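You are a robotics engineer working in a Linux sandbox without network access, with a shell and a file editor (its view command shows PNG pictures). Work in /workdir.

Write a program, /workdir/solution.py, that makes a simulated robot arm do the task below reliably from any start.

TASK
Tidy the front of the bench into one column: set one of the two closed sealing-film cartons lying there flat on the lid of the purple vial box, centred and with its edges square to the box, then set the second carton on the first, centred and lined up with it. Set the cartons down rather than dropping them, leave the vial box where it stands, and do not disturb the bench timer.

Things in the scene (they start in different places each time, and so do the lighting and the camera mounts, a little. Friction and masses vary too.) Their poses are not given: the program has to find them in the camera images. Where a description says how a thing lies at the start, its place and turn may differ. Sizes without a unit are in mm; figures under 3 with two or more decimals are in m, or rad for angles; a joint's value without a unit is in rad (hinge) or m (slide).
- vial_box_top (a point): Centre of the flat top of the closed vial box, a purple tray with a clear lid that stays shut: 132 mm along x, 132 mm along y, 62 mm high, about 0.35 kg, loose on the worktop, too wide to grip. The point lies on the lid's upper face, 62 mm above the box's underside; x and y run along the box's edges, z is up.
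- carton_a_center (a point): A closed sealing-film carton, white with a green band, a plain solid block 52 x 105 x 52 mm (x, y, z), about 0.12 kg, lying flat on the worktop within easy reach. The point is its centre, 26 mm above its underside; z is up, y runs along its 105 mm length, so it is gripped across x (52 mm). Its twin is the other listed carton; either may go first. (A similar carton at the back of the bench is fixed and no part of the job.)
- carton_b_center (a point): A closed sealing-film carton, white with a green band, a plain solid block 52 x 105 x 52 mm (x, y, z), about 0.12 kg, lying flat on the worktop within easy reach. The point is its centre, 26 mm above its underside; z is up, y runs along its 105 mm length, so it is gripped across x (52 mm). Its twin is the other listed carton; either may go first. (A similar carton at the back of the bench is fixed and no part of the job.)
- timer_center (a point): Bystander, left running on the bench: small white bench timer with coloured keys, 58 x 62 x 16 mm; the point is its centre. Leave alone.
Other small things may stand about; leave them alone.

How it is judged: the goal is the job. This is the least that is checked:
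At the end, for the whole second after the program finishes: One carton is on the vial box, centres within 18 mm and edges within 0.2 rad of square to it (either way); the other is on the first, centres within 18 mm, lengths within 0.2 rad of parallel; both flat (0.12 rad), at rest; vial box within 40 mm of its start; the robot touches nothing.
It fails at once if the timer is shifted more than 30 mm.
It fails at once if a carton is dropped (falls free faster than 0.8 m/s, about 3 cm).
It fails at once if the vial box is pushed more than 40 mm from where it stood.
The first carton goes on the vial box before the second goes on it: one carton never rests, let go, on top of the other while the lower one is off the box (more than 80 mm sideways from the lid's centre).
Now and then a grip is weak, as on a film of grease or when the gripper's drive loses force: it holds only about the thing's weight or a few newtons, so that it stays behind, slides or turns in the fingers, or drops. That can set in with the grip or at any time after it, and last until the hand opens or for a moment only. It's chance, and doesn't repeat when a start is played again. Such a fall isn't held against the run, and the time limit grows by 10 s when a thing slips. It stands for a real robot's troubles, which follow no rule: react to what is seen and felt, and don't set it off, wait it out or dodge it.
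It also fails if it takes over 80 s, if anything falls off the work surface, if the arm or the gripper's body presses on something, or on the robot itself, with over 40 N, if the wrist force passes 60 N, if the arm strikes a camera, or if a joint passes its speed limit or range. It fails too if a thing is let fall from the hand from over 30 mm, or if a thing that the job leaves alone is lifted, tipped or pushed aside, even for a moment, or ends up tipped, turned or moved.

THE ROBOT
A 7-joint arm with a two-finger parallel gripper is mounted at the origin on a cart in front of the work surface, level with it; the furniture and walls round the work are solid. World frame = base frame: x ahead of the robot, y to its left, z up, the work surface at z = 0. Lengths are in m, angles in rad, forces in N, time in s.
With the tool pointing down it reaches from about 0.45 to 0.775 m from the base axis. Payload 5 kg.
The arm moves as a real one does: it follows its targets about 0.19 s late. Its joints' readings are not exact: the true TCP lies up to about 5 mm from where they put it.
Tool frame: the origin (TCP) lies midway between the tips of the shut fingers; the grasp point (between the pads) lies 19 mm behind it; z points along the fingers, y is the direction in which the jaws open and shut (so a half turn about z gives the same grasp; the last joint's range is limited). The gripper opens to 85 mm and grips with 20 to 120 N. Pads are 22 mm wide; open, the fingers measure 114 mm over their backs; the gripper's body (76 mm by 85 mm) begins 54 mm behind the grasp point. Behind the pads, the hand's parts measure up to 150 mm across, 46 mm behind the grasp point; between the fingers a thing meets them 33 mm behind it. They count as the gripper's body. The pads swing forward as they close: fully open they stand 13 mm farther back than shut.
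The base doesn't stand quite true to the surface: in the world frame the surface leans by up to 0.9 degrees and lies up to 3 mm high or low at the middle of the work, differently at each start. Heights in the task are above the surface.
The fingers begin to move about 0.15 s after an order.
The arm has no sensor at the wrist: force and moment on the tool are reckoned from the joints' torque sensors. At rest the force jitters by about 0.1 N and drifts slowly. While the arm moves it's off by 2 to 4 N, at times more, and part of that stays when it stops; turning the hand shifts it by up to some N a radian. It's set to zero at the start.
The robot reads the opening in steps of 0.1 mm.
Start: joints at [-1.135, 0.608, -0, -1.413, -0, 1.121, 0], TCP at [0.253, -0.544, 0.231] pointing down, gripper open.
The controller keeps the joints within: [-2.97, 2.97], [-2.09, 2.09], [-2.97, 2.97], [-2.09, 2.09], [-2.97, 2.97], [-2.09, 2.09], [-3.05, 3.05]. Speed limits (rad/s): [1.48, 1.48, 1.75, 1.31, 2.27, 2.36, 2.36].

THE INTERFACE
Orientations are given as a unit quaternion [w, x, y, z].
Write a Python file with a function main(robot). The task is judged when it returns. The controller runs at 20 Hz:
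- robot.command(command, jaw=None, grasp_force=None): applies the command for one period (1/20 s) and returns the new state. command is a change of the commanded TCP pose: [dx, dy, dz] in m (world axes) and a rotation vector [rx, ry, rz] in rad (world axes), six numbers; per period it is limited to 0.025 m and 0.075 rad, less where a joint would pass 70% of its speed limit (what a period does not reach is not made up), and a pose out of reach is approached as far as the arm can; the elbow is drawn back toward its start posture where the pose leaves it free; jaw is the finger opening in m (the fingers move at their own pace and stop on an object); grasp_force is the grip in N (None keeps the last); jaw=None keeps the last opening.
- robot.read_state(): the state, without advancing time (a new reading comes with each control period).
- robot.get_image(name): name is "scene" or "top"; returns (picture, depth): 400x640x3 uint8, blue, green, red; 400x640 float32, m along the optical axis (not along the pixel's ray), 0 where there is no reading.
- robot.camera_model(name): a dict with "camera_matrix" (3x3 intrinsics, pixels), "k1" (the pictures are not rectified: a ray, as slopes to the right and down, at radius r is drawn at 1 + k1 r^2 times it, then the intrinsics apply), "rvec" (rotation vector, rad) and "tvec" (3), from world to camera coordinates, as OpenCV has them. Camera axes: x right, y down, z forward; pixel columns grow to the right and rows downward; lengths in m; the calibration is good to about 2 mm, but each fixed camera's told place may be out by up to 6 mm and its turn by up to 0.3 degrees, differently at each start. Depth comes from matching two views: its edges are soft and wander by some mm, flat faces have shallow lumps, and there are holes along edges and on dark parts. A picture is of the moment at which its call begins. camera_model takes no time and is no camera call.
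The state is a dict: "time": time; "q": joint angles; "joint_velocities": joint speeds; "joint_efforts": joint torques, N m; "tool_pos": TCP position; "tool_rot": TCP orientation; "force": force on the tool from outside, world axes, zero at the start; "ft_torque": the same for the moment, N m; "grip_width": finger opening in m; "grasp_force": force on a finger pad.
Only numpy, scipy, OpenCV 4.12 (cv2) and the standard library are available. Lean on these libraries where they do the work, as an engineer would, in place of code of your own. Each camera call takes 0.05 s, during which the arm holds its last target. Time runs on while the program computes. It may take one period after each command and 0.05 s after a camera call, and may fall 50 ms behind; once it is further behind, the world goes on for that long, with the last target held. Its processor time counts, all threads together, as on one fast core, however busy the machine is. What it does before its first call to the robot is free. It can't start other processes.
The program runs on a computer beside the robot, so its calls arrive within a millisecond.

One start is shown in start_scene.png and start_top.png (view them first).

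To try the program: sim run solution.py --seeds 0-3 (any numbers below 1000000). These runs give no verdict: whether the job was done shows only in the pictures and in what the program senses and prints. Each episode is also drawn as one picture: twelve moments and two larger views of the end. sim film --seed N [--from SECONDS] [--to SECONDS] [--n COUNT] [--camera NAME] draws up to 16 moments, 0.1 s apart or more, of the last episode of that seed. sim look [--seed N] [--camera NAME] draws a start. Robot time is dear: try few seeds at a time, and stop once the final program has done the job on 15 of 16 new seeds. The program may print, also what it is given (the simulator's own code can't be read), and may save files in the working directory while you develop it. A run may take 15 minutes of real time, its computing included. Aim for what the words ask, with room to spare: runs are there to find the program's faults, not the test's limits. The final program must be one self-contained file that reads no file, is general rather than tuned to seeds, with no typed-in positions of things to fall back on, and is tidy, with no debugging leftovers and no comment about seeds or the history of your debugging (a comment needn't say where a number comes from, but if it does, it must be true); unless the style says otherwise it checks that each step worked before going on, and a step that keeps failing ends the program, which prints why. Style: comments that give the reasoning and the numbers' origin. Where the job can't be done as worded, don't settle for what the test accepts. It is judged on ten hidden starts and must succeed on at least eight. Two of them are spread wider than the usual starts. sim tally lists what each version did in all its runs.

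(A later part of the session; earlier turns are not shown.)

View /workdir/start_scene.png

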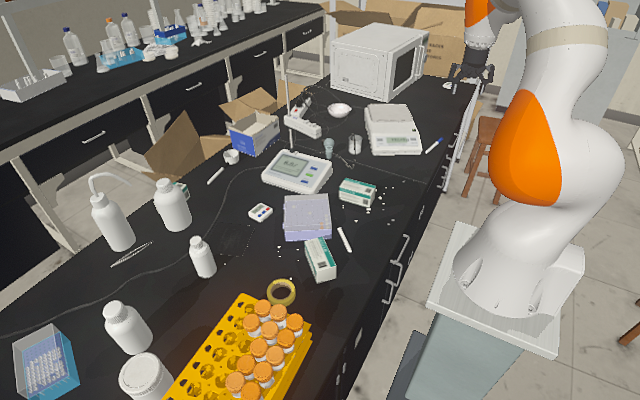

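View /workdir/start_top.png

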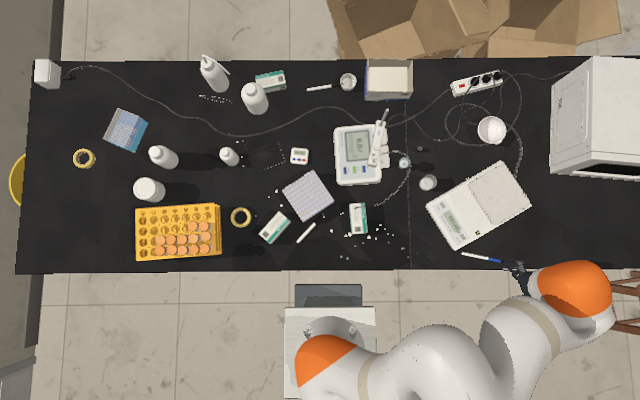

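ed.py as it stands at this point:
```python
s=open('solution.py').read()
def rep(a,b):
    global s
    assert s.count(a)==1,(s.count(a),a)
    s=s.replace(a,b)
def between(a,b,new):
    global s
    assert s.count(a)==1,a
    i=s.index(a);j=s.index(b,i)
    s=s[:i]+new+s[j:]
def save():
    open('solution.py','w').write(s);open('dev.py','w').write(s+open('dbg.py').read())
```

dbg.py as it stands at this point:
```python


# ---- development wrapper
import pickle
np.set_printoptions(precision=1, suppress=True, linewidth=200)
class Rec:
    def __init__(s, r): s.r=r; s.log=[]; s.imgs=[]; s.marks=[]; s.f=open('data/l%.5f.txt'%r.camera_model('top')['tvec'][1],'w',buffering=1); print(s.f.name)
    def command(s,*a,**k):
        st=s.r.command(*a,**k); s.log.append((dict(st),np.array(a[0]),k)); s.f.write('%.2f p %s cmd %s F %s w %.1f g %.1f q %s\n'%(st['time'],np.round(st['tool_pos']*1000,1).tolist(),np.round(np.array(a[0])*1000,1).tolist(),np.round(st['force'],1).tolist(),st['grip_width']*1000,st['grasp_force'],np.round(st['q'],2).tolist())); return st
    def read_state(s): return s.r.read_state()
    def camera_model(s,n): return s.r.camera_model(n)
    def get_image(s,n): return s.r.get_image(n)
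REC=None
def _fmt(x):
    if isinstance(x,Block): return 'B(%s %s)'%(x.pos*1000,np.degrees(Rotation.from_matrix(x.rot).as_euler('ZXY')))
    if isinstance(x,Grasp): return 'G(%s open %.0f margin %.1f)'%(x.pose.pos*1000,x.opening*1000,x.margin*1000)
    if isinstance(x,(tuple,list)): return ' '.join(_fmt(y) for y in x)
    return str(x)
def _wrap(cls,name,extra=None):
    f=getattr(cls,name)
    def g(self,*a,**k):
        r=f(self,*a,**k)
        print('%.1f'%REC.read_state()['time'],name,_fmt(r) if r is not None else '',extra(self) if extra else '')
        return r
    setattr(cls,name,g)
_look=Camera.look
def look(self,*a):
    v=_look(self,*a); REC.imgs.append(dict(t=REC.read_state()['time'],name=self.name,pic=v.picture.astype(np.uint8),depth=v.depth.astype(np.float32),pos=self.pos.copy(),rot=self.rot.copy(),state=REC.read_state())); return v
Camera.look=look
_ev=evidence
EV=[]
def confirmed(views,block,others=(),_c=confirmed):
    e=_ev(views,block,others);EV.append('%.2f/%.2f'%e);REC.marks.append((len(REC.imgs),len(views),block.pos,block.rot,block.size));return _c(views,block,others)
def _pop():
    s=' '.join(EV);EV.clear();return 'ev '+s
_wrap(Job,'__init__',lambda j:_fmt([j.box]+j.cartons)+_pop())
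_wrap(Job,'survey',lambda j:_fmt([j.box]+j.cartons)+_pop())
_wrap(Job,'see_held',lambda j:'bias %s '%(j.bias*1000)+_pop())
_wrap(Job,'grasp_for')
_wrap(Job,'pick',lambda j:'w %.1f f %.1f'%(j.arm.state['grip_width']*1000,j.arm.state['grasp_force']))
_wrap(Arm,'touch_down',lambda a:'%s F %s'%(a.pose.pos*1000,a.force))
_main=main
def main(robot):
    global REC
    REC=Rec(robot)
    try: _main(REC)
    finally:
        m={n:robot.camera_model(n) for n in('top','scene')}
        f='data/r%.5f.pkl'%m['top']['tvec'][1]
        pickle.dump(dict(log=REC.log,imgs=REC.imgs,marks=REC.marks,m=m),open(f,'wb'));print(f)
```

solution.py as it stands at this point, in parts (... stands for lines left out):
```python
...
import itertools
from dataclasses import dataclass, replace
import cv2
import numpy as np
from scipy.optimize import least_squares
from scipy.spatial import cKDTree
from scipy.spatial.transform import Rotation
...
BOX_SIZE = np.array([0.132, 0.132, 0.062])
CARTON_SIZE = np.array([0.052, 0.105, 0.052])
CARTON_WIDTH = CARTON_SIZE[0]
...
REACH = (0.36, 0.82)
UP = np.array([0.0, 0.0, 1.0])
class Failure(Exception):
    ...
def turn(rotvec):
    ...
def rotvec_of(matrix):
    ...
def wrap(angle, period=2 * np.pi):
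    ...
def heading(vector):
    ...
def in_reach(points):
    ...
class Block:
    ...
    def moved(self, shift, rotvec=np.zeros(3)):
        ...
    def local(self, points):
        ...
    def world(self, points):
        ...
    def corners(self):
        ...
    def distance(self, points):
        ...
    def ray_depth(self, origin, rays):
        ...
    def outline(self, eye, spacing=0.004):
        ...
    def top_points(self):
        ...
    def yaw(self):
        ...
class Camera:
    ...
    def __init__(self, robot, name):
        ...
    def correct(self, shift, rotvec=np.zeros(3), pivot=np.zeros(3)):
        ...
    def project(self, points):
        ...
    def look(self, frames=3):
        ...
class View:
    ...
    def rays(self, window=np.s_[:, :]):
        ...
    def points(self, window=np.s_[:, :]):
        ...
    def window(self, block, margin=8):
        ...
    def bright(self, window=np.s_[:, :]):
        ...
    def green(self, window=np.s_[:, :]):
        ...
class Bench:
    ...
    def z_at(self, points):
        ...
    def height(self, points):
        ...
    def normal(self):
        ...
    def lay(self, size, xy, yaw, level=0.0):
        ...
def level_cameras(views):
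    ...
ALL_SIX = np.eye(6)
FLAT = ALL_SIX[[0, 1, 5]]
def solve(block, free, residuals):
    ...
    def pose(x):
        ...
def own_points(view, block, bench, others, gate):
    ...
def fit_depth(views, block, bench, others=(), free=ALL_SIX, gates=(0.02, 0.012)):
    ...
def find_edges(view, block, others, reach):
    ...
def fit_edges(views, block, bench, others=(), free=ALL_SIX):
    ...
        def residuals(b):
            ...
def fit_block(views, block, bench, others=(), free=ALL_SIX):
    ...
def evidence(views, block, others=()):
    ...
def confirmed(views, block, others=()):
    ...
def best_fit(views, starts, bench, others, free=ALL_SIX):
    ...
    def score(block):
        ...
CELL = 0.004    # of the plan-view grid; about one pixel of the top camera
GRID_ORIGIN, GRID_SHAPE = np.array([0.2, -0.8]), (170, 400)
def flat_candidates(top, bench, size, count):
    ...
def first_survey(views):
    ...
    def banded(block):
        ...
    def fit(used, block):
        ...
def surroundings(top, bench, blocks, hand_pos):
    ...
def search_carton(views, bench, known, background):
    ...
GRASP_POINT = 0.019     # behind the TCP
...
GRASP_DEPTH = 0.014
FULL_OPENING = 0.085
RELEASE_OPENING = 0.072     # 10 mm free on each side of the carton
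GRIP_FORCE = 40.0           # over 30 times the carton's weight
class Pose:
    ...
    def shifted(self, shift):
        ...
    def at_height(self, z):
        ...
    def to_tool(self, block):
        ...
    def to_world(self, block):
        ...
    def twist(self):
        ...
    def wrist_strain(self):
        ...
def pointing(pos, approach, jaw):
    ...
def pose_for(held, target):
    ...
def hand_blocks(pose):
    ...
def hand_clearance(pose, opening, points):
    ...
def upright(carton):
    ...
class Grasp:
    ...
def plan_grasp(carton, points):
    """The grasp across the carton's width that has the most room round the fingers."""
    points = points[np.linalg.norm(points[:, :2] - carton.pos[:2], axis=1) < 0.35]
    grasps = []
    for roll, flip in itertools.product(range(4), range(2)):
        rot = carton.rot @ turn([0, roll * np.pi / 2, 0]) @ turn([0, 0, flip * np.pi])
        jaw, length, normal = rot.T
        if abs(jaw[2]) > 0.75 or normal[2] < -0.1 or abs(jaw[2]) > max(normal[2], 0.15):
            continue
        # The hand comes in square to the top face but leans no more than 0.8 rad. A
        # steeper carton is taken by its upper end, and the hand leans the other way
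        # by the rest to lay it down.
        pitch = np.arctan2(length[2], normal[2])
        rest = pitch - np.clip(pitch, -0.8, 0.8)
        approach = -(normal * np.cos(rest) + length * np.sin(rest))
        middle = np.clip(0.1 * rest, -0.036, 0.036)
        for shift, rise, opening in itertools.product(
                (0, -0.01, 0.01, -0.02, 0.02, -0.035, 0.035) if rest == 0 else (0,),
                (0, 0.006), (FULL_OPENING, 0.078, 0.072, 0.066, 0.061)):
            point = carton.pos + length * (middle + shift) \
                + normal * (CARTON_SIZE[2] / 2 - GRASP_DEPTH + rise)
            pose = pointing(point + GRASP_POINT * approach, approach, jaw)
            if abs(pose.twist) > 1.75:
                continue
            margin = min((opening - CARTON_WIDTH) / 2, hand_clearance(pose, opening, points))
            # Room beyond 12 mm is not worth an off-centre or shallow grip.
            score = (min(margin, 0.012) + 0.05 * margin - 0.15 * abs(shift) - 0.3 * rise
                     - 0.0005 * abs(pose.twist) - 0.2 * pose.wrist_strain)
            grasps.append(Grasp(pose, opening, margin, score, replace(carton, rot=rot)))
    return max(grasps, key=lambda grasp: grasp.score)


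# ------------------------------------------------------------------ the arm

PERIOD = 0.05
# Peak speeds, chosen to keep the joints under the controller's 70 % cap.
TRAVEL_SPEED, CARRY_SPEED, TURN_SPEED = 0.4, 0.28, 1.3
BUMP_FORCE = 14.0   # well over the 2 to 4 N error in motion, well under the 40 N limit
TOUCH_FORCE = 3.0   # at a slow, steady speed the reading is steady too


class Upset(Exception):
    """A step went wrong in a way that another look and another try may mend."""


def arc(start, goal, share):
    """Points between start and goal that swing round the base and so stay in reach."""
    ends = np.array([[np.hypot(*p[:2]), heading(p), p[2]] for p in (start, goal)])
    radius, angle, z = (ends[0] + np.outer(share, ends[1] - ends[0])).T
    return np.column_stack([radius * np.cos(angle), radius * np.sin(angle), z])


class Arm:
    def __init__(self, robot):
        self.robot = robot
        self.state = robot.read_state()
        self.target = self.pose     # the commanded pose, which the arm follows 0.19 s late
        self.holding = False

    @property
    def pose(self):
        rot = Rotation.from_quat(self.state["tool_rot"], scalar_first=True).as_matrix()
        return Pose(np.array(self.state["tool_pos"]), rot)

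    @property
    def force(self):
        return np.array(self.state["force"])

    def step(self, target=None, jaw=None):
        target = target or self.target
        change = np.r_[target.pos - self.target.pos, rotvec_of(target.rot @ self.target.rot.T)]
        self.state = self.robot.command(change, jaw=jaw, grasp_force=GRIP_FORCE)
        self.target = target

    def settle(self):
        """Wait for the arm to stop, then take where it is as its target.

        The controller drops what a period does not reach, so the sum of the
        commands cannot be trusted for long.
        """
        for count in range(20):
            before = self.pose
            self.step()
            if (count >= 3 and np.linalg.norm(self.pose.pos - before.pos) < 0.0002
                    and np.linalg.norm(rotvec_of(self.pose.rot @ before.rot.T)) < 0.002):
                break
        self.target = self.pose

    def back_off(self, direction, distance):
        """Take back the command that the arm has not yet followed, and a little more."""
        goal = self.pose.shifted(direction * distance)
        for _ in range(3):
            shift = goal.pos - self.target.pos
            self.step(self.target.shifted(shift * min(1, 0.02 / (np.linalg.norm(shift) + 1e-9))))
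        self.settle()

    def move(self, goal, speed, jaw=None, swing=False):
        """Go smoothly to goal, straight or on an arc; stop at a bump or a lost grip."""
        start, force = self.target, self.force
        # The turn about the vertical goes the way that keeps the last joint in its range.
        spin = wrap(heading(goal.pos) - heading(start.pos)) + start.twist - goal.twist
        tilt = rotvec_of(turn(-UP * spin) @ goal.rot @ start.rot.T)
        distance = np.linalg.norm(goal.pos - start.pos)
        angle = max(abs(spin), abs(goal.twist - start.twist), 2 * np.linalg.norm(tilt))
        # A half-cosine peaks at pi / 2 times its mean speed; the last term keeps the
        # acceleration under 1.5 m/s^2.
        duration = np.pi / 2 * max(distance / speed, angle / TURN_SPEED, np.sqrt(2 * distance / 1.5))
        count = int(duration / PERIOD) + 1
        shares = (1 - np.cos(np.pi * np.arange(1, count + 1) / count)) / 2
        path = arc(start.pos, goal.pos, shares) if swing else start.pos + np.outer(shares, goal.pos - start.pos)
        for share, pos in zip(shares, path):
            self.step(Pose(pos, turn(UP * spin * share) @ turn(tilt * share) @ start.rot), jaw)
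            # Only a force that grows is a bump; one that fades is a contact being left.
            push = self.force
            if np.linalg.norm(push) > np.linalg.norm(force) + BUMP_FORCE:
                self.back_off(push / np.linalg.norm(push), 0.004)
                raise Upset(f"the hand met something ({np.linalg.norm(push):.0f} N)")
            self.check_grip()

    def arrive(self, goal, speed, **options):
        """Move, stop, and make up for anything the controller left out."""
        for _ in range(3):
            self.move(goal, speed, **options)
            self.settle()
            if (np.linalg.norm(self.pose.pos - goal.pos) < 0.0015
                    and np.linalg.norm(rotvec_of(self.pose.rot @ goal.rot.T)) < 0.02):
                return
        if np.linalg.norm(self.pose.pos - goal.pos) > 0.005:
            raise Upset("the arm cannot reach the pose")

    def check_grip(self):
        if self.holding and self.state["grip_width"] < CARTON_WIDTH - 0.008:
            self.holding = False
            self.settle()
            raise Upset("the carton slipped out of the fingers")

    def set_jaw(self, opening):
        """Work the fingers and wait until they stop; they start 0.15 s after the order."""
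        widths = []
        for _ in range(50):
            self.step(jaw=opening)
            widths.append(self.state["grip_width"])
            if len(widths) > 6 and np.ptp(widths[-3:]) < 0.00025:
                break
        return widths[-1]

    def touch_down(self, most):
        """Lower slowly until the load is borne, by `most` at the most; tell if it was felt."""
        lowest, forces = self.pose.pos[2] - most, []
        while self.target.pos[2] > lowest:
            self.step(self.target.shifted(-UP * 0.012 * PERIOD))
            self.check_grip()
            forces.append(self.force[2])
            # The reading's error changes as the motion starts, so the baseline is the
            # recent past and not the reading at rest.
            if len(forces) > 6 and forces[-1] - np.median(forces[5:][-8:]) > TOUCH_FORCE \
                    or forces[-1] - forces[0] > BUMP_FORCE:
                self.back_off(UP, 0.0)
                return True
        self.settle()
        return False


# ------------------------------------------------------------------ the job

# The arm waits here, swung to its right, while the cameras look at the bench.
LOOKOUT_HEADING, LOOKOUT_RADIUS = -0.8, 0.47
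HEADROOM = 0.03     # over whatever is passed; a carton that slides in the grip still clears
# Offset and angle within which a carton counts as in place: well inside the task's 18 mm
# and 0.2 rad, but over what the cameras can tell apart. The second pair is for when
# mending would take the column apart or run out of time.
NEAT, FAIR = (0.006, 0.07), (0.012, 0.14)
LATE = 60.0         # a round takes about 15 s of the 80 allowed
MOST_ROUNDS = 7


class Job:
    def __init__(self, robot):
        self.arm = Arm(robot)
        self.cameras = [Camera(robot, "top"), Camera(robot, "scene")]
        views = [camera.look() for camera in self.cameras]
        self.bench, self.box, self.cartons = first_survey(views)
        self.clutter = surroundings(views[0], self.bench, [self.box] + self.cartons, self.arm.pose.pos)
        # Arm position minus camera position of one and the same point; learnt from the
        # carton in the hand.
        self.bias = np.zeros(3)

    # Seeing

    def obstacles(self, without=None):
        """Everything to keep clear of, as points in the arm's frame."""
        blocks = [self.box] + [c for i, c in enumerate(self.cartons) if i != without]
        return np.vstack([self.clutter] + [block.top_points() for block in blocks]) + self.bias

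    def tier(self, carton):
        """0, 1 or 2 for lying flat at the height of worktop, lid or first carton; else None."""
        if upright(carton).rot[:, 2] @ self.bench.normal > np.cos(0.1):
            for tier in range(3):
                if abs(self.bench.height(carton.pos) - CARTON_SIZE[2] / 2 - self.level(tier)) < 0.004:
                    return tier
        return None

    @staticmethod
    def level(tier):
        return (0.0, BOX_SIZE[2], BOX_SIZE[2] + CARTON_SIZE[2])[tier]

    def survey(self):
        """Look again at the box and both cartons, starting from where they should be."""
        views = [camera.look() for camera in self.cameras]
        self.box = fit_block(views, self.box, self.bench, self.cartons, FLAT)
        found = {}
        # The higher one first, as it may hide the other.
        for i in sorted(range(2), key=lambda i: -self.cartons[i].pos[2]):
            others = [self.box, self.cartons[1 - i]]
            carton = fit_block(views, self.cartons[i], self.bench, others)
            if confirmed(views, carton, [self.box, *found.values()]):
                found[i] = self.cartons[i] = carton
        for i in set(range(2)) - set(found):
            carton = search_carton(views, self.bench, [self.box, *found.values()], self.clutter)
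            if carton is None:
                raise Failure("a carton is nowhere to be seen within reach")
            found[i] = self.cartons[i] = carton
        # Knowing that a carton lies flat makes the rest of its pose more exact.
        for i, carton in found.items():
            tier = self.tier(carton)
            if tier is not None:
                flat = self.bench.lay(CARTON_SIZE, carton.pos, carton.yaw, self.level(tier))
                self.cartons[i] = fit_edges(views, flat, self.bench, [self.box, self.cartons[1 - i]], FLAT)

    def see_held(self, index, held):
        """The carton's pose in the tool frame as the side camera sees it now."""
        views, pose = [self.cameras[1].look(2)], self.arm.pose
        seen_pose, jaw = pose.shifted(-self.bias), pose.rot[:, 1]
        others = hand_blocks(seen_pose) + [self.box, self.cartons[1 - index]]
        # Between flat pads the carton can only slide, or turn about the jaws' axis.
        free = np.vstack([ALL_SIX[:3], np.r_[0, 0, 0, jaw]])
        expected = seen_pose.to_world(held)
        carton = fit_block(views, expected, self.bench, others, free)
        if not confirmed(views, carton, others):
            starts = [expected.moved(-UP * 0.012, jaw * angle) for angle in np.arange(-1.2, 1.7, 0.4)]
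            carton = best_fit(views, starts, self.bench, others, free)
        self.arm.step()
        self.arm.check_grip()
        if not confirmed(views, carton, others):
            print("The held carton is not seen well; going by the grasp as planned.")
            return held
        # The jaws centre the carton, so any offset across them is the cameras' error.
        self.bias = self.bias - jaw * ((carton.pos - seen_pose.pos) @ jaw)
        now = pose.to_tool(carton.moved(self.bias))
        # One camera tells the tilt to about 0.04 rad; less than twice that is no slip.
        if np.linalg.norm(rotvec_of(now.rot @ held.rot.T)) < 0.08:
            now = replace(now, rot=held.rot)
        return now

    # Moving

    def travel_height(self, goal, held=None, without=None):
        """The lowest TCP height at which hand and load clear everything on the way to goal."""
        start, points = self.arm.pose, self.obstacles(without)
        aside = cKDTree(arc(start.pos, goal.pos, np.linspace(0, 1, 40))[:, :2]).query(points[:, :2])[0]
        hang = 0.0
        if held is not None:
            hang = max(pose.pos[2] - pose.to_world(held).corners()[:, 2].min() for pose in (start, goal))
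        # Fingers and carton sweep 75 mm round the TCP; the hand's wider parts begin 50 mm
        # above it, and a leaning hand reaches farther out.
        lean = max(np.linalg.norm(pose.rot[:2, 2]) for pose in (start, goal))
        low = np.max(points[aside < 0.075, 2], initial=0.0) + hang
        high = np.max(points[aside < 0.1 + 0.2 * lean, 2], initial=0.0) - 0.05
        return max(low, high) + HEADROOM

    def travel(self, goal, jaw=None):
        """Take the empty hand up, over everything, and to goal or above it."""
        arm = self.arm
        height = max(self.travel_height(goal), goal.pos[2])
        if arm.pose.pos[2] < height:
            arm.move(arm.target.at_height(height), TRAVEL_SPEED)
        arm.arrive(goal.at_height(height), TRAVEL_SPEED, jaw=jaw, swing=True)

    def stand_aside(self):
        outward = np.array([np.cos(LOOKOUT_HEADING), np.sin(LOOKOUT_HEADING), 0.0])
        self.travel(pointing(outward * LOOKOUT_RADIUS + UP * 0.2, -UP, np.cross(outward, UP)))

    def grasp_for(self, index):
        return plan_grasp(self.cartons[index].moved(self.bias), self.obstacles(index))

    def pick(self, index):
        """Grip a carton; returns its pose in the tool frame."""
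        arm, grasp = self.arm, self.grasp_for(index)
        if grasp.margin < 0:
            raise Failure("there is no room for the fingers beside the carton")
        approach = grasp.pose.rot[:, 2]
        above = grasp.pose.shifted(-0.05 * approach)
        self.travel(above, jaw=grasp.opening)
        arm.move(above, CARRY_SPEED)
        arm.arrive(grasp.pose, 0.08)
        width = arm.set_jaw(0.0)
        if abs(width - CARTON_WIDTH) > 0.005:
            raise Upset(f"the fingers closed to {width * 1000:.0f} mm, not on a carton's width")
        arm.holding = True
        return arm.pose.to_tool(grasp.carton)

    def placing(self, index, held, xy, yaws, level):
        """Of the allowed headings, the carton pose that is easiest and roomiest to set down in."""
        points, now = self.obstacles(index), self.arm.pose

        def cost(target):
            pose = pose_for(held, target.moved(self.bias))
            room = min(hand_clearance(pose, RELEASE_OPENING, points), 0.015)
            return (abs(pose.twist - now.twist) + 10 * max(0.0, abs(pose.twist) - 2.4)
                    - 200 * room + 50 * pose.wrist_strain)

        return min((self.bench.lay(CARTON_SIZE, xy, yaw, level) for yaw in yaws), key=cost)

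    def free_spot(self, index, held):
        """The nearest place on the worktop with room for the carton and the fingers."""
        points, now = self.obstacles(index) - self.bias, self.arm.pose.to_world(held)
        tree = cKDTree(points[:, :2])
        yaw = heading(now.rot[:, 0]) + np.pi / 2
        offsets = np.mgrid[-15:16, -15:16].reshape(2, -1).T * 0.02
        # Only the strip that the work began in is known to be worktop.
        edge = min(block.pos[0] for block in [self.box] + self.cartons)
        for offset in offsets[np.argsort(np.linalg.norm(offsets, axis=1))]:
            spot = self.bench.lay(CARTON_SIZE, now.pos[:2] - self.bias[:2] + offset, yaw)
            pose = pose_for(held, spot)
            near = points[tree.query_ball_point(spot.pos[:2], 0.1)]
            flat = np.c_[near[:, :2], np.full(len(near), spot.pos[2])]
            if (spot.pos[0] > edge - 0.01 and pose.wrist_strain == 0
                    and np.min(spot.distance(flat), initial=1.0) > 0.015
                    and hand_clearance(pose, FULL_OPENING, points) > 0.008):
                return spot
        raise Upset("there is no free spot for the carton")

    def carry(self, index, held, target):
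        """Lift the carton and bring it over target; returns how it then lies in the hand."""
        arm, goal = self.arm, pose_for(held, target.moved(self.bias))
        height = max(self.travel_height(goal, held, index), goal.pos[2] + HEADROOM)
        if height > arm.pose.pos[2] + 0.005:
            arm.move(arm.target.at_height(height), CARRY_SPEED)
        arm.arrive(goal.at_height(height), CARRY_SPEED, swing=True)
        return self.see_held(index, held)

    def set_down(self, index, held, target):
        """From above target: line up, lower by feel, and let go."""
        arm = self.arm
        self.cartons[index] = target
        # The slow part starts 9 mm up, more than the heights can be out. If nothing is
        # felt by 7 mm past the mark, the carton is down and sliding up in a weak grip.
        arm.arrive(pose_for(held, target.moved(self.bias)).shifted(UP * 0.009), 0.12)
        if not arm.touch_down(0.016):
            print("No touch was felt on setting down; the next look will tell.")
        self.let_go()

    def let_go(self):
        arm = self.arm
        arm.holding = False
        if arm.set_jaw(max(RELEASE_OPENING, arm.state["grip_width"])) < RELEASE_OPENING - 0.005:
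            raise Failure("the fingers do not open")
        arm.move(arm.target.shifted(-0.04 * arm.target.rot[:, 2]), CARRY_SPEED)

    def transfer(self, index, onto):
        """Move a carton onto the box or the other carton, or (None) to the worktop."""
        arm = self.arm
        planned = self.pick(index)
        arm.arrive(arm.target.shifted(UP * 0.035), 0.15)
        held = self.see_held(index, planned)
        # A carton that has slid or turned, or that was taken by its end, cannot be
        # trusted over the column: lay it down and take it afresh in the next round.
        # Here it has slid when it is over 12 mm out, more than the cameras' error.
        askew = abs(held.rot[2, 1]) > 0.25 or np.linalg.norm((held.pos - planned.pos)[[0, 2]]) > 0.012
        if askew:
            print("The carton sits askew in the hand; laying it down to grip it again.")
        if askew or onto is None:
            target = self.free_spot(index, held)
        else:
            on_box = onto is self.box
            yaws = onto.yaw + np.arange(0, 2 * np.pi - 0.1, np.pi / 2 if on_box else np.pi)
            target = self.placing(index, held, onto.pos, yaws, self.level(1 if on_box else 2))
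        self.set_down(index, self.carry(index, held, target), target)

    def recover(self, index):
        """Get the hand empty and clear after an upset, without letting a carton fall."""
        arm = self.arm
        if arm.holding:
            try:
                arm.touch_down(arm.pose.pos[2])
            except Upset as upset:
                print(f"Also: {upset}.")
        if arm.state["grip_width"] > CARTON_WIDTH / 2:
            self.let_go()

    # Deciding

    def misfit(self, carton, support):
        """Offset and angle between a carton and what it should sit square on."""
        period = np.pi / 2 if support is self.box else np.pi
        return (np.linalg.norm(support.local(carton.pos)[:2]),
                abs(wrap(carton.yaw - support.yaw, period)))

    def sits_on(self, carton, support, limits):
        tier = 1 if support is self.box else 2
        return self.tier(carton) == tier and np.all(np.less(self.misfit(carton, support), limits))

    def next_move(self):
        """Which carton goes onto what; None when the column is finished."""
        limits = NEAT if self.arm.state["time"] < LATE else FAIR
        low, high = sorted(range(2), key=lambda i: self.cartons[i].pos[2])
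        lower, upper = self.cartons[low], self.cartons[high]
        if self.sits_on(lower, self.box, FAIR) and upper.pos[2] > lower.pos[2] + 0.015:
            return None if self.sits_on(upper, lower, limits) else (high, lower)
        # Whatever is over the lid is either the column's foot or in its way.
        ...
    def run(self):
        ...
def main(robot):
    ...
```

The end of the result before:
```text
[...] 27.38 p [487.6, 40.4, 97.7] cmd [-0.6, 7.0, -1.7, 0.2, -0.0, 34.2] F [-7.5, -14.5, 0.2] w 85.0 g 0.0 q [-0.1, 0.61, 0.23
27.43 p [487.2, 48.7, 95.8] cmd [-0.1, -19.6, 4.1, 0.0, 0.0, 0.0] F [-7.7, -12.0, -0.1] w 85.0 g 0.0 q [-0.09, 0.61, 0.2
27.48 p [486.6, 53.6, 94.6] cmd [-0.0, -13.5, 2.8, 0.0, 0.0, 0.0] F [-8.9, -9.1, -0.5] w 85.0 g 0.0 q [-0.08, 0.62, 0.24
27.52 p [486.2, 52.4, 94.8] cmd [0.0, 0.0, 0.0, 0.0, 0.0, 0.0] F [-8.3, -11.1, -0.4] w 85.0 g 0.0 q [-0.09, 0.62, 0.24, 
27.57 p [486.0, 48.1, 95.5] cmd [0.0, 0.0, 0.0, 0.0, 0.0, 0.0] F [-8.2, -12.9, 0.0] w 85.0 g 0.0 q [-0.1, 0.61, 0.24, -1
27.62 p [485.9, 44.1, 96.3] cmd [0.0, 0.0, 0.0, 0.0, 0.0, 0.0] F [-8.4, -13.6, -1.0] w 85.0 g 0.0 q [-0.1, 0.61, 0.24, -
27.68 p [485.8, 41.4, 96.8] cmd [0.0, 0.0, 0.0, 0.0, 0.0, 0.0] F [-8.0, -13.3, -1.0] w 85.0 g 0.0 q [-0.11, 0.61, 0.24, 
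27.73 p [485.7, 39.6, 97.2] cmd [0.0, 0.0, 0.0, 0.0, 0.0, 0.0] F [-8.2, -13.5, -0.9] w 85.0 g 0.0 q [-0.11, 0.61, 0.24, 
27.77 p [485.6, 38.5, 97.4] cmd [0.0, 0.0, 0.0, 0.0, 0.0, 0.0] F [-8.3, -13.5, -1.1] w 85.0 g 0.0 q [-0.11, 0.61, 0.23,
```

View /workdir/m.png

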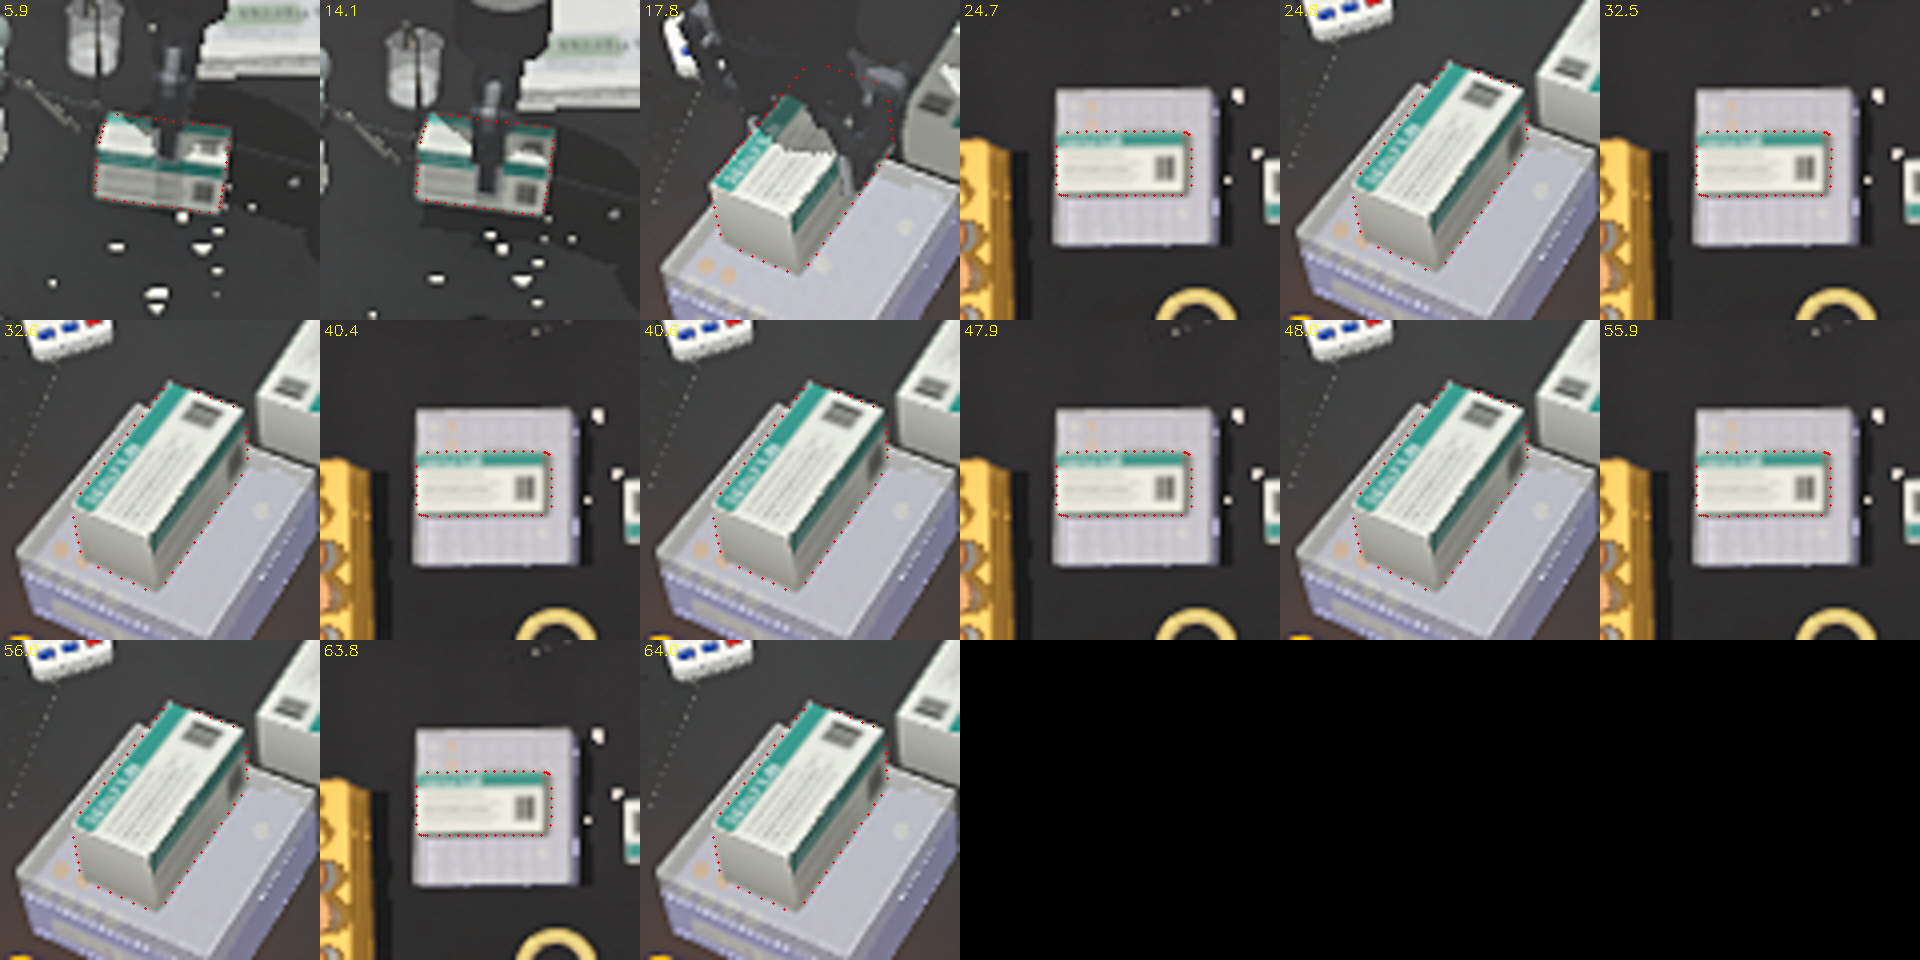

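```bash
cd /workdir; python3 - <<'E'
from ed import *
between("BUMP_FORCE = 14.0","\n\nclass Upset",'''# The force reading drifts by 15 N or more as the arm swings across the bench, but slowly,
# so a contact is told by a rise over the last few periods. Starting and stopping alone
# change it by up to about 5 N, a slow and steady descent by under 1 N.
BUMP_FORCE, TOUCH_FORCE = 10.0, 3.0
TOUCH_SPEED = 0.007     # contact is stiff, about 30 N/mm, and the arm answers late
''')
rep("start, force = self.target, self.force","start, forces = self.target, [self.force]")
between("            # Only a force that grows","            self.check_grip()\n\n    def arrive",'''            forces.append(self.force)
            push = forces[-1] - forces[-6:][0]
            push[2] = max(push[2], 0.0)     # a fading upward force is only a load being lifted
            if np.linalg.norm(push) > BUMP_FORCE:
                lag = self.pose.pos - self.target.pos
                self.back_off(0.004 * lag / (np.linalg.norm(lag) + 1e-9))
                raise Upset(f"the hand met something ({np.linalg.norm(push):.0f} N)")
''')
between("    def back_off","        for _ in range(3):\n            shift",'''    def back_off(self, retreat):
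        """Take back the command that the arm has not yet followed, and retreat a little."""
        goal = self.pose.shifted(retreat)
''')
between("    def touch_down","\n\n# ----",'''    def grip(self):
        """Close on a carton, the last millimetres slowly.

        The pads swing forward as they close, and at full pace they would knock the
        carton into the bench.
        """
        opening = self.state["grip_width"]
        while opening > CARTON_WIDTH - 0.004:
            opening -= 0.005 if opening > CARTON_WIDTH + 0.009 else 0.001
            self.step(jaw=opening)
        width = self.set_jaw(0.0)
        if abs(width - CARTON_WIDTH) > 0.005:
            raise Upset(f"the fingers closed to {width * 1000:.0f} mm, not on a carton's width")
        self.holding = True

    def touch_down(self, most):
        """Lower slowly until the load is borne, by `most` at the most; tell if it was felt."""
        lowest, forces = self.pose.pos[2] - most, [self.force[2]]
        while self.target.pos[2] > lowest:
            self.step(self.target.shifted(-UP * TOUCH_SPEED * PERIOD))
            self.check_grip()
            forces.append(self.force[2])
            # For the first periods the reading is still changing as the motion starts.
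            if forces[-1] - forces[-6:][0] > (TOUCH_FORCE if len(forces) > 8 else BUMP_FORCE):
                self.back_off(UP * 0.0003)
                return True
        self.settle()
        return False
''')
rep('''    def step(self, target''','''    @property
    def grip_is_weak(self):
        return self.state["grasp_force"] < GRIP_FORCE / 2

    def step(self, target''')
rep("(0, -0.01, 0.01, -0.02, 0.02, -0.035, 0.035) if rest == 0 else (0,)","np.arange(-0.048, 0.05, 0.012) if rest == 0 else (0,)")
rep("""        self.bias = np.zeros(3)
""","""        self.bias = np.zeros(3)
        self.held = None    # the carton in the hand, in the tool frame
""")
rep('''    def see_held(self, index, held):
        """The carton's pose in the tool frame as the side camera sees it now."""
        views, pose = [self.cameras[1].look(2)], self.arm.pose
''','''    def see_held(self, index):
        """Update the carton's pose in the hand from the side camera, which sees under the arm."""
        views, pose, held = [self.cameras[1].look(2)], self.arm.pose, self.held
''')
rep("""as planned.")
            return held
""","""as planned.")
            return
""")
rep("""        return now

""","""        self.held = now

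""")
between("    def pick(self","    # Deciding",'''    def pick(self, index):
        """Grip a carton, raise it a little and make sure that it has come along."""
        arm, grasp = self.arm, self.grasp_for(index)
        if grasp.margin < 0:
            raise Failure("there is no room for the fingers beside the carton")
        above = grasp.pose.shifted(-0.05 * grasp.pose.rot[:, 2])
        self.travel(above, jaw=grasp.opening)
        arm.move(above, CARRY_SPEED)
        arm.arrive(grasp.pose, 0.08)
        arm.grip()
        planned = self.held = arm.pose.to_tool(grasp.carton)
        self.lift(arm.pose.pos[2] + 0.025)
        arm.settle()
        self.see_held(index)
        # Along the pads the planned pose carries the cameras' error; down them it hardly does.
        along, _, down = np.abs(self.held.pos - planned.pos)
        if along > 0.018 or down > 0.01 or np.linalg.norm(rotvec_of(self.held.rot @ planned.rot.T)) > 0.2:
            raise Upset("the carton has moved in the fingers")

    def lift(self, height):
        """Raise the carton, unless the grip is failing: then it is better put back."""
        arm = self.arm
        if not arm.grip_is_weak:
            arm.move(arm.target.at_height(max(height, arm.target.pos[2])), CARRY_SPEED)
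        if arm.grip_is_weak:
            arm.settle()
            raise Upset("the grip is weak")

    def placing(self, index, support):
        """Of the poses square on the support, the one easiest and roomiest to set down in."""
        points, now = self.obstacles(index), self.arm.pose
        step, tier = (np.pi / 2, 1) if support is self.box else (np.pi, 2)

        def cost(target):
            pose = pose_for(self.held, target.moved(self.bias))
            room = min(hand_clearance(pose, RELEASE_OPENING, points), 0.015)
            # A twist of 2.4 rad still leaves the last joint well short of its 3.05.
            return (abs(pose.twist - now.twist) + 10 * max(0.0, abs(pose.twist) - 2.4)
                    - 200 * room + 50 * pose.wrist_strain)

        return min((self.bench.lay(CARTON_SIZE, support.pos, support.yaw + angle, self.level(tier))
                    for angle in np.arange(0, 2 * np.pi - 0.1, step)), key=cost)

    def free_spot(self, index):
        """Where to lay the held carton down: where it came from, or the nearest clear place."""
        now, origin = self.arm.pose.to_world(self.held).moved(-self.bias), self.cartons[index]
        yaw = heading(now.rot[:, 0]) + np.pi / 2
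        tier = self.tier(origin)
        if tier in self.put_back_tiers and np.linalg.norm((now.pos - origin.pos)[:2]) < 0.03:
            return self.bench.lay(CARTON_SIZE, now.pos, yaw, self.level(tier))
        points = self.obstacles(index) - self.bias
        tree = cKDTree(points[:, :2])
        offsets = np.mgrid[-15:16, -15:16].reshape(2, -1).T * 0.02
        for offset in offsets[np.argsort(np.linalg.norm(offsets, axis=1))]:
            spot = self.bench.lay(CARTON_SIZE, now.pos[:2] + offset, yaw)
            pose = pose_for(self.held, spot)
            if spot.pos[0] < self.front or pose.wrist_strain > 0:
                continue
            near = points[tree.query_ball_point(spot.pos[:2], 0.15)]
            level = np.c_[near[:, :2], np.full(len(near), spot.pos[2])]
            if (np.min(spot.distance(level), initial=1.0) > 0.015
                    and hand_clearance(pose, FULL_OPENING, near) > 0.008):
                return spot
        raise Failure("there is no free spot for the carton")

    def place(self, index, target, careful=True):
        """Bring the held carton over target, line it up by sight, lower it by feel, let go."""
        arm = self.arm
        goal = pose_for(self.held, target.moved(self.bias))
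        if (np.linalg.norm((goal.pos - arm.pose.pos)[:2]) > 0.005
                or np.linalg.norm(rotvec_of(goal.rot @ arm.pose.rot.T)) > 0.1):
            height = max(self.travel_height(goal, self.held, index), goal.pos[2] + HEADROOM)
            if careful:
                self.lift(height)
            elif height > arm.target.pos[2]:
                arm.move(arm.target.at_height(height), CARRY_SPEED)
            arm.arrive(goal.at_height(height), CARRY_SPEED, swing=True)
            # Carton and target are seen by the same camera, so its error cancels here.
            self.see_held(index)
            goal = pose_for(self.held, target.moved(self.bias))
        self.cartons[index] = target
        # The slow part starts 6 mm up; the heights are seen to about 2 mm. If nothing is
        # felt by 6 mm past the mark, the carton is down and sliding up in a weak grip.
        arm.arrive(goal.at_height(min(goal.pos[2] + 0.006, arm.pose.pos[2])), 0.12)
        if not arm.touch_down(arm.pose.pos[2] - goal.pos[2] + 0.006):
            print("No touch was felt on setting down; the next look will tell.")
        self.let_go()

    def let_go(self):
        arm = self.arm
        arm.holding = False
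        if arm.set_jaw(max(self.opening, arm.state["grip_width"])) < self.opening - 0.003:
            raise Failure("the fingers do not open")
        arm.move(arm.target.shifted(-0.04 * arm.target.rot[:, 2]), CARRY_SPEED)

    def transfer(self, index, support):
        """Move a carton onto the box or the other carton, or (None) to the worktop."""
        self.pick(index)
        # A carton taken by its end is laid down first, and gripped squarely in the next round.
        if support is None or abs(self.held.rot[2, 1]) > 0.25:
            self.place(index, self.free_spot(index))
        else:
            self.place(index, self.placing(index, support))

    def recover(self, index):
        """Get the hand empty and clear after an upset, without letting a carton fall."""
        arm = self.arm
        try:
            if arm.holding:
                self.see_held(index)
                self.place(index, self.free_spot(index, put_back=True), careful=False)
                return
        except Upset as upset:
            if arm.holding:
                raise Failure(f"the carton cannot be laid down: {upset}")
        # Fingers that are shut on nothing just rise; opening them could brush something.
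        if arm.state["grip_width"] > CARTON_WIDTH - 0.008:
            self.let_go()

''')
rep("def free_spot(self, index):","def free_spot(self, index, put_back=False):")
rep('''"""Where to lay the held carton down: where it came from, or the nearest clear place."""''','''"""The nearest clear place on the worktop or, to put it back, where the carton lay."""''')
rep("if tier in self.put_back_tiers and","if put_back and tier is not None and")
rep("""        self.held = None    # the carton in the hand, in the tool frame
""","""        self.held = None    # the carton in the hand, in the tool frame
        self.opening = RELEASE_OPENING
        # Nearer to the robot than the things stood, there may be no worktop.
        self.front = min(block.pos[0] for block in [self.box] + self.cartons) - 0.01
""")
rep("""        above = grasp.pose.shifted""","""        # Opening no wider than for the grasp makes it safe to let go in the same place.
        self.opening = min(grasp.opening, RELEASE_OPENING)
        above = grasp.pose.shifted""")
save()
d=open('dbg.py').read()
d=d.replace("_wrap(Job,'see_held',lambda j:'bias","_wrap(Job,'see_held',lambda j:_fmt(j.held)+' bias").replace("_wrap(Job,'grasp_for')\n","")
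open('dbg.py','w').write(d);save()
E
sim run dev.py --seeds 0-3
```

```text
seed 0: ran (35.05 s, 0.65 s of it while the program computed)
  peaks (forces smoothed over 0.04 s; joint_speed as a share of its limit): {'wrist_N': 14.76, 'joint_speed': 0.31}
  printed:
    data/l0.55652.txt
    0.7 __init__  B([495.2 274.4  32.9] [-89.2  -0.1   0.6]) B([ 452.8 -206.2   23. ] [-75.6   0.1   0.6]) B([477.8 107.1  26.2] [ 3.1  0.6 -0. ])ev 0.98/0.00 0.88/0.02 0.90/0.01
    6.6 see_held  B([ 0.9 -0.  -5.6] [ -90.    0. -180.]) bias [ 0.6 -2.2 -0. ] ev 0.93/0.04 0.93/0.04
    6.6 pick  w 51.5 f 41.8
    10.3 see_held  B([ 1.2 -0.  -7. ] [ -90.    0. -180.]) bias [ 2.9 -2.1 -0. ] ev 0.97/0.01 0.97/0.01
    12.5 touch_down True [498.1 271.4  82.9] F [ -6.2 -14.8   0.3]
    17.6 survey  B([495.2 274.4  32.9] [-89.1  -0.1   0.6]) B([494.3 275.3  89.9] [-0.3  0.6  0.1]) B([477.8 107.2  26.2] [3.  0.6 0.1])ev 0.98/0.00 0.96/0.01
    24.5 see_held  B([-0.9 -0.  -7. ] [ -89.9    0.  -180. ]) bias [ 4.5 -2.1 -0. ] ev 0.98/0.00 0.98/0.00
    24.5 pick  w 51.4 f 41.8
    26.8 see_held  B([-1.9  0.  -6.3] [ -89.9    0.  -180. ]) bias [ 2.9 -2.1 -0. ] ev 0.97/0.01 0.97/0.01
    29.0 touch_down True [497.2 275.5 135.6] F [ -6.4 -14.3   1.3]
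    33.8 survey  B([495.4 274.   32.9] [-89.   -0.1   0.6]) B([494.4 275.2  89.9] [-0.1  0.6  0.1]) B([493.3 276.4 141.9] [-0.3  0.6  0.1])ev 0.95/0.01 0.99/0.00
    The lower carton is seen 2.1 mm and 0.019 rad off.
    The upper carton is seen 2.0 mm and 0.004 rad off.
    data/r0.55652.pkl
seed 1: ran (35.02 s, 0.72 s of it while the program computed)
  peaks (forces smoothed over 0.04 s; joint_speed as a share of its limit): {'wrist_N': 18.75, 'joint_speed': 0.38}
  printed:
    data/l0.52308.txt
    0.7 __init__  B([448.7 228.4  31.9] [-17.5  -0.2   0.7]) B([ 366.5 -219.1   27.2] [-39.8  -0.4   0.6]) B([547.4  82.5  25.5] [-52.9  -0.5   0.5])ev 0.95/0.02 0.85/0.03 0.85/0.03
    8.2 see_held  B([ 0.1  0.  -5.3] [ -90.    0. -180.]) bias [ 2.  -2.7 -0. ] ev 0.87/0.05 0.87/0.05
    8.2 pick  w 51.4 f 41.9
    10.3 see_held  B([-1.   0.  -6.9] [ -90.    0. -180.]) bias [ 2.  -2.6 -0. ] ev 0.97/0.01 0.97/0.01
    12.5 touch_down True [450.8 226.9  81.9] F [-1.6 10.   1.5]
    17.2 survey  B([448.9 228.4  31.9] [-17.5  -0.2   0.7]) B([ 366.4 -219.2   27.1] [-40.1  -0.4   0.6]) B([448.2 229.6  88.8] [-18.3  -0.1   0.7])ev 0.93/0.03 0.98/0.00
    23.2 see_held  B([-1.4 -0.  -4.2] [ -89.8   -0.  -180. ]) bias [ 3.2 -3.7 -0. ] ev 0.92/0.00 0.92/0.00
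    23.2 pick  w 51.4 f 41.8
    27.0 see_held  B([-4.5  0.  -7.1] [ -89.8   -0.  -180. ]) bias [ 1.8 -3.2 -0. ] ev 0.94/0.02 0.94/0.02
    29.2 touch_down True [451.3 230.9 133.7] F [-1.7 10.4  2.8]
    33.6 survey  B([448.9 228.5  31.9] [-17.5  -0.2   0.7]) B([447.5 230.7 140.8] [-19.1  -0.1   0.7]) B([447.8 229.5  88.7] [-18.3  -2.5  -5. ])ev 0.93/0.04 0.99/0.01
    Stopped: there is no room for the fingers beside the carton.
    data/r0.52308.pkl
seed 2: ran (30.62 s, 0.62 s of it while the program computed)
  peaks (forces smoothed over 0.04 s; joint_speed as a share of its limit): {'wrist_N': 33.45, 'joint_speed': 0.44}
  printed:
    data/l0.53963.txt
    0.7 __init__  B([435.8 -60.4  27.9] [-16.7   0.7  -0. ]) B([422.4 165.9  25.4] [-77.9   0.4   0.6]) B([ 428.8 -243.9   20.7] [76.9 -0.  -0.7])ev 0.96/0.01 0.89/0.00 0.87/0.01
    7.9 see_held  B([ 0.7 -0.  -7.3] [ -90.   -0. -180.]) bias [ 0.3 -1.2 -0. ] ev 0.97/0.00 0.97/0.00
    7.9 pick  w 51.4 f 41.8
    10.3 see_held  B([ 0.2 -0.  -5.7] [ -90.   -0. -180.]) bias [ 0.4 -0.6 -0. ] ev 0.88/0.05 0.88/0.05
    13.0 touch_down True [436.1 -61.2  78.5] F [0.4 0.2 0.7]
    16.4 survey  B([435.8 -60.4  27.9] [-16.8   0.7  -0. ]) B([435.6 -61.   84.9] [-106.9    0.1    0.7]) B([ 428.8 -244.    20.7] [76.9 -0.1 -0.7])ev 0.94/0.03 0.92/0.03
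    21.4 see_held  B([ 1.7 -0.  -3.8] [ -90.    0. -180.]) bias [ 0.2 -1.5 -0. ] ev 0.82/0.02 0.82/0.02
    21.4 pick  w 51.4 f 41.8
    23.8 see_held  B([ 1.6  0.  -6.3] [ -90.    0. -180.]) bias [ 0.4 -0.8 -0. ] ev 0.86/0.02 0.86/0.02
    26.1 touch_down True [434.6 -61.1 130. ] F [-1.3  0.4  7.5]
    29.3 survey  B([435.9 -60.5  27.9] [-16.8   0.7  -0. ]) B([435.8 -61.4  84.9] [-107.3    0.1    0.7]) B([435.5 -59.1 136.9] [-107.9    0.     0.7])ev 0.93/0.03 0.97/0.01
    The lower carton is seen 0.2 mm and 0.009 rad off.
    The upper carton is seen 2.8 mm and 0.010 rad off.
    data/r0.53963.pkl
seed 3: ran (35.08 s, 0.62 s of it while the program computed)
  peaks (forces smoothed over 0.04 s; joint_speed as a share of its limit): {'wrist_N': 18.12, 'joint_speed': 0.45}
  printed:
    data/l0.53531.txt
    0.7 __init__  B([456.4 269.9  30.3] [-75.8   0.9  -0.3]) B([ 518.  -251.2   25.8] [-82.9   0.9  -0.1]) B([439.   33.9  24.8] [61.4 -0.8 -0.5])ev 0.91/0.04 0.49/0.12 0.89/0.00
    7.3 see_held  B([ 0.4 -0.  -6.2] [-90.   0. 180.]) bias [2.5 4.6 0. ] ev 0.96/0.00 0.96/0.00
    7.3 pick  w 51.3 f 41.8
    9.8 see_held  B([ 1.  -0.  -5.6] [-90.   0. 180.]) bias [2.4 5.1 0. ] ev 0.96/0.01 0.96/0.01
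    11.9 touch_down True [458.1 275.1  82.2] F [-2.8 -0.  -0. ]
    16.6 survey  B([456.6 270.1  30.3] [-75.5   0.9  -0.3]) B([ 517.9 -251.1   25.9] [-82.9   0.9  -0.1]) B([457.  269.1  87.4] [-76.    0.9  -0.2])ev 0.94/0.03 0.89/0.01
    21.8 see_held  B([ 0.  -0.   0.3] [ -89.9    0.  -180. ]) bias [2.7 2.4 0. ] ev 0.95/0.00 0.95/0.00
    21.8 pick  w 51.1 f 41.8
    26.3 see_held  B([-0.2  0.   1.3] [ -89.9    0.  -180. ]) bias [2.2 4.5 0. ] ev 0.86/0.03 0.86/0.03
    29.3 touch_down True [459.3 273.9 140.8] F [-2.2 -1.1  0.9]
    33.8 survey  B([456.6 270.2  30.3] [-75.6   0.9  -0.3]) B([456.2 269.4 139.4] [-75.3   0.9  -0.1]) B([456.4 269.9  87.4] [-75.7   0.9  -0.2])ev 0.92/0.03 0.98/0.00
    The lower carton is seen 0.8 mm and 0.002 rad off.
    The upper carton is seen 0.7 mm and 0.005 rad off.
    data/r0.53531.pkl
seed 0 drawn, picture: /workdir/pics/film_19_0.png
seed 1 drawn, picture: /workdir/pics/film_19_1.png
seed 2 drawn, picture: /workdir/pics/film_19_2.png
seed 3 drawn, picture: /workdir/pics/film_19_3.png
4 run
```

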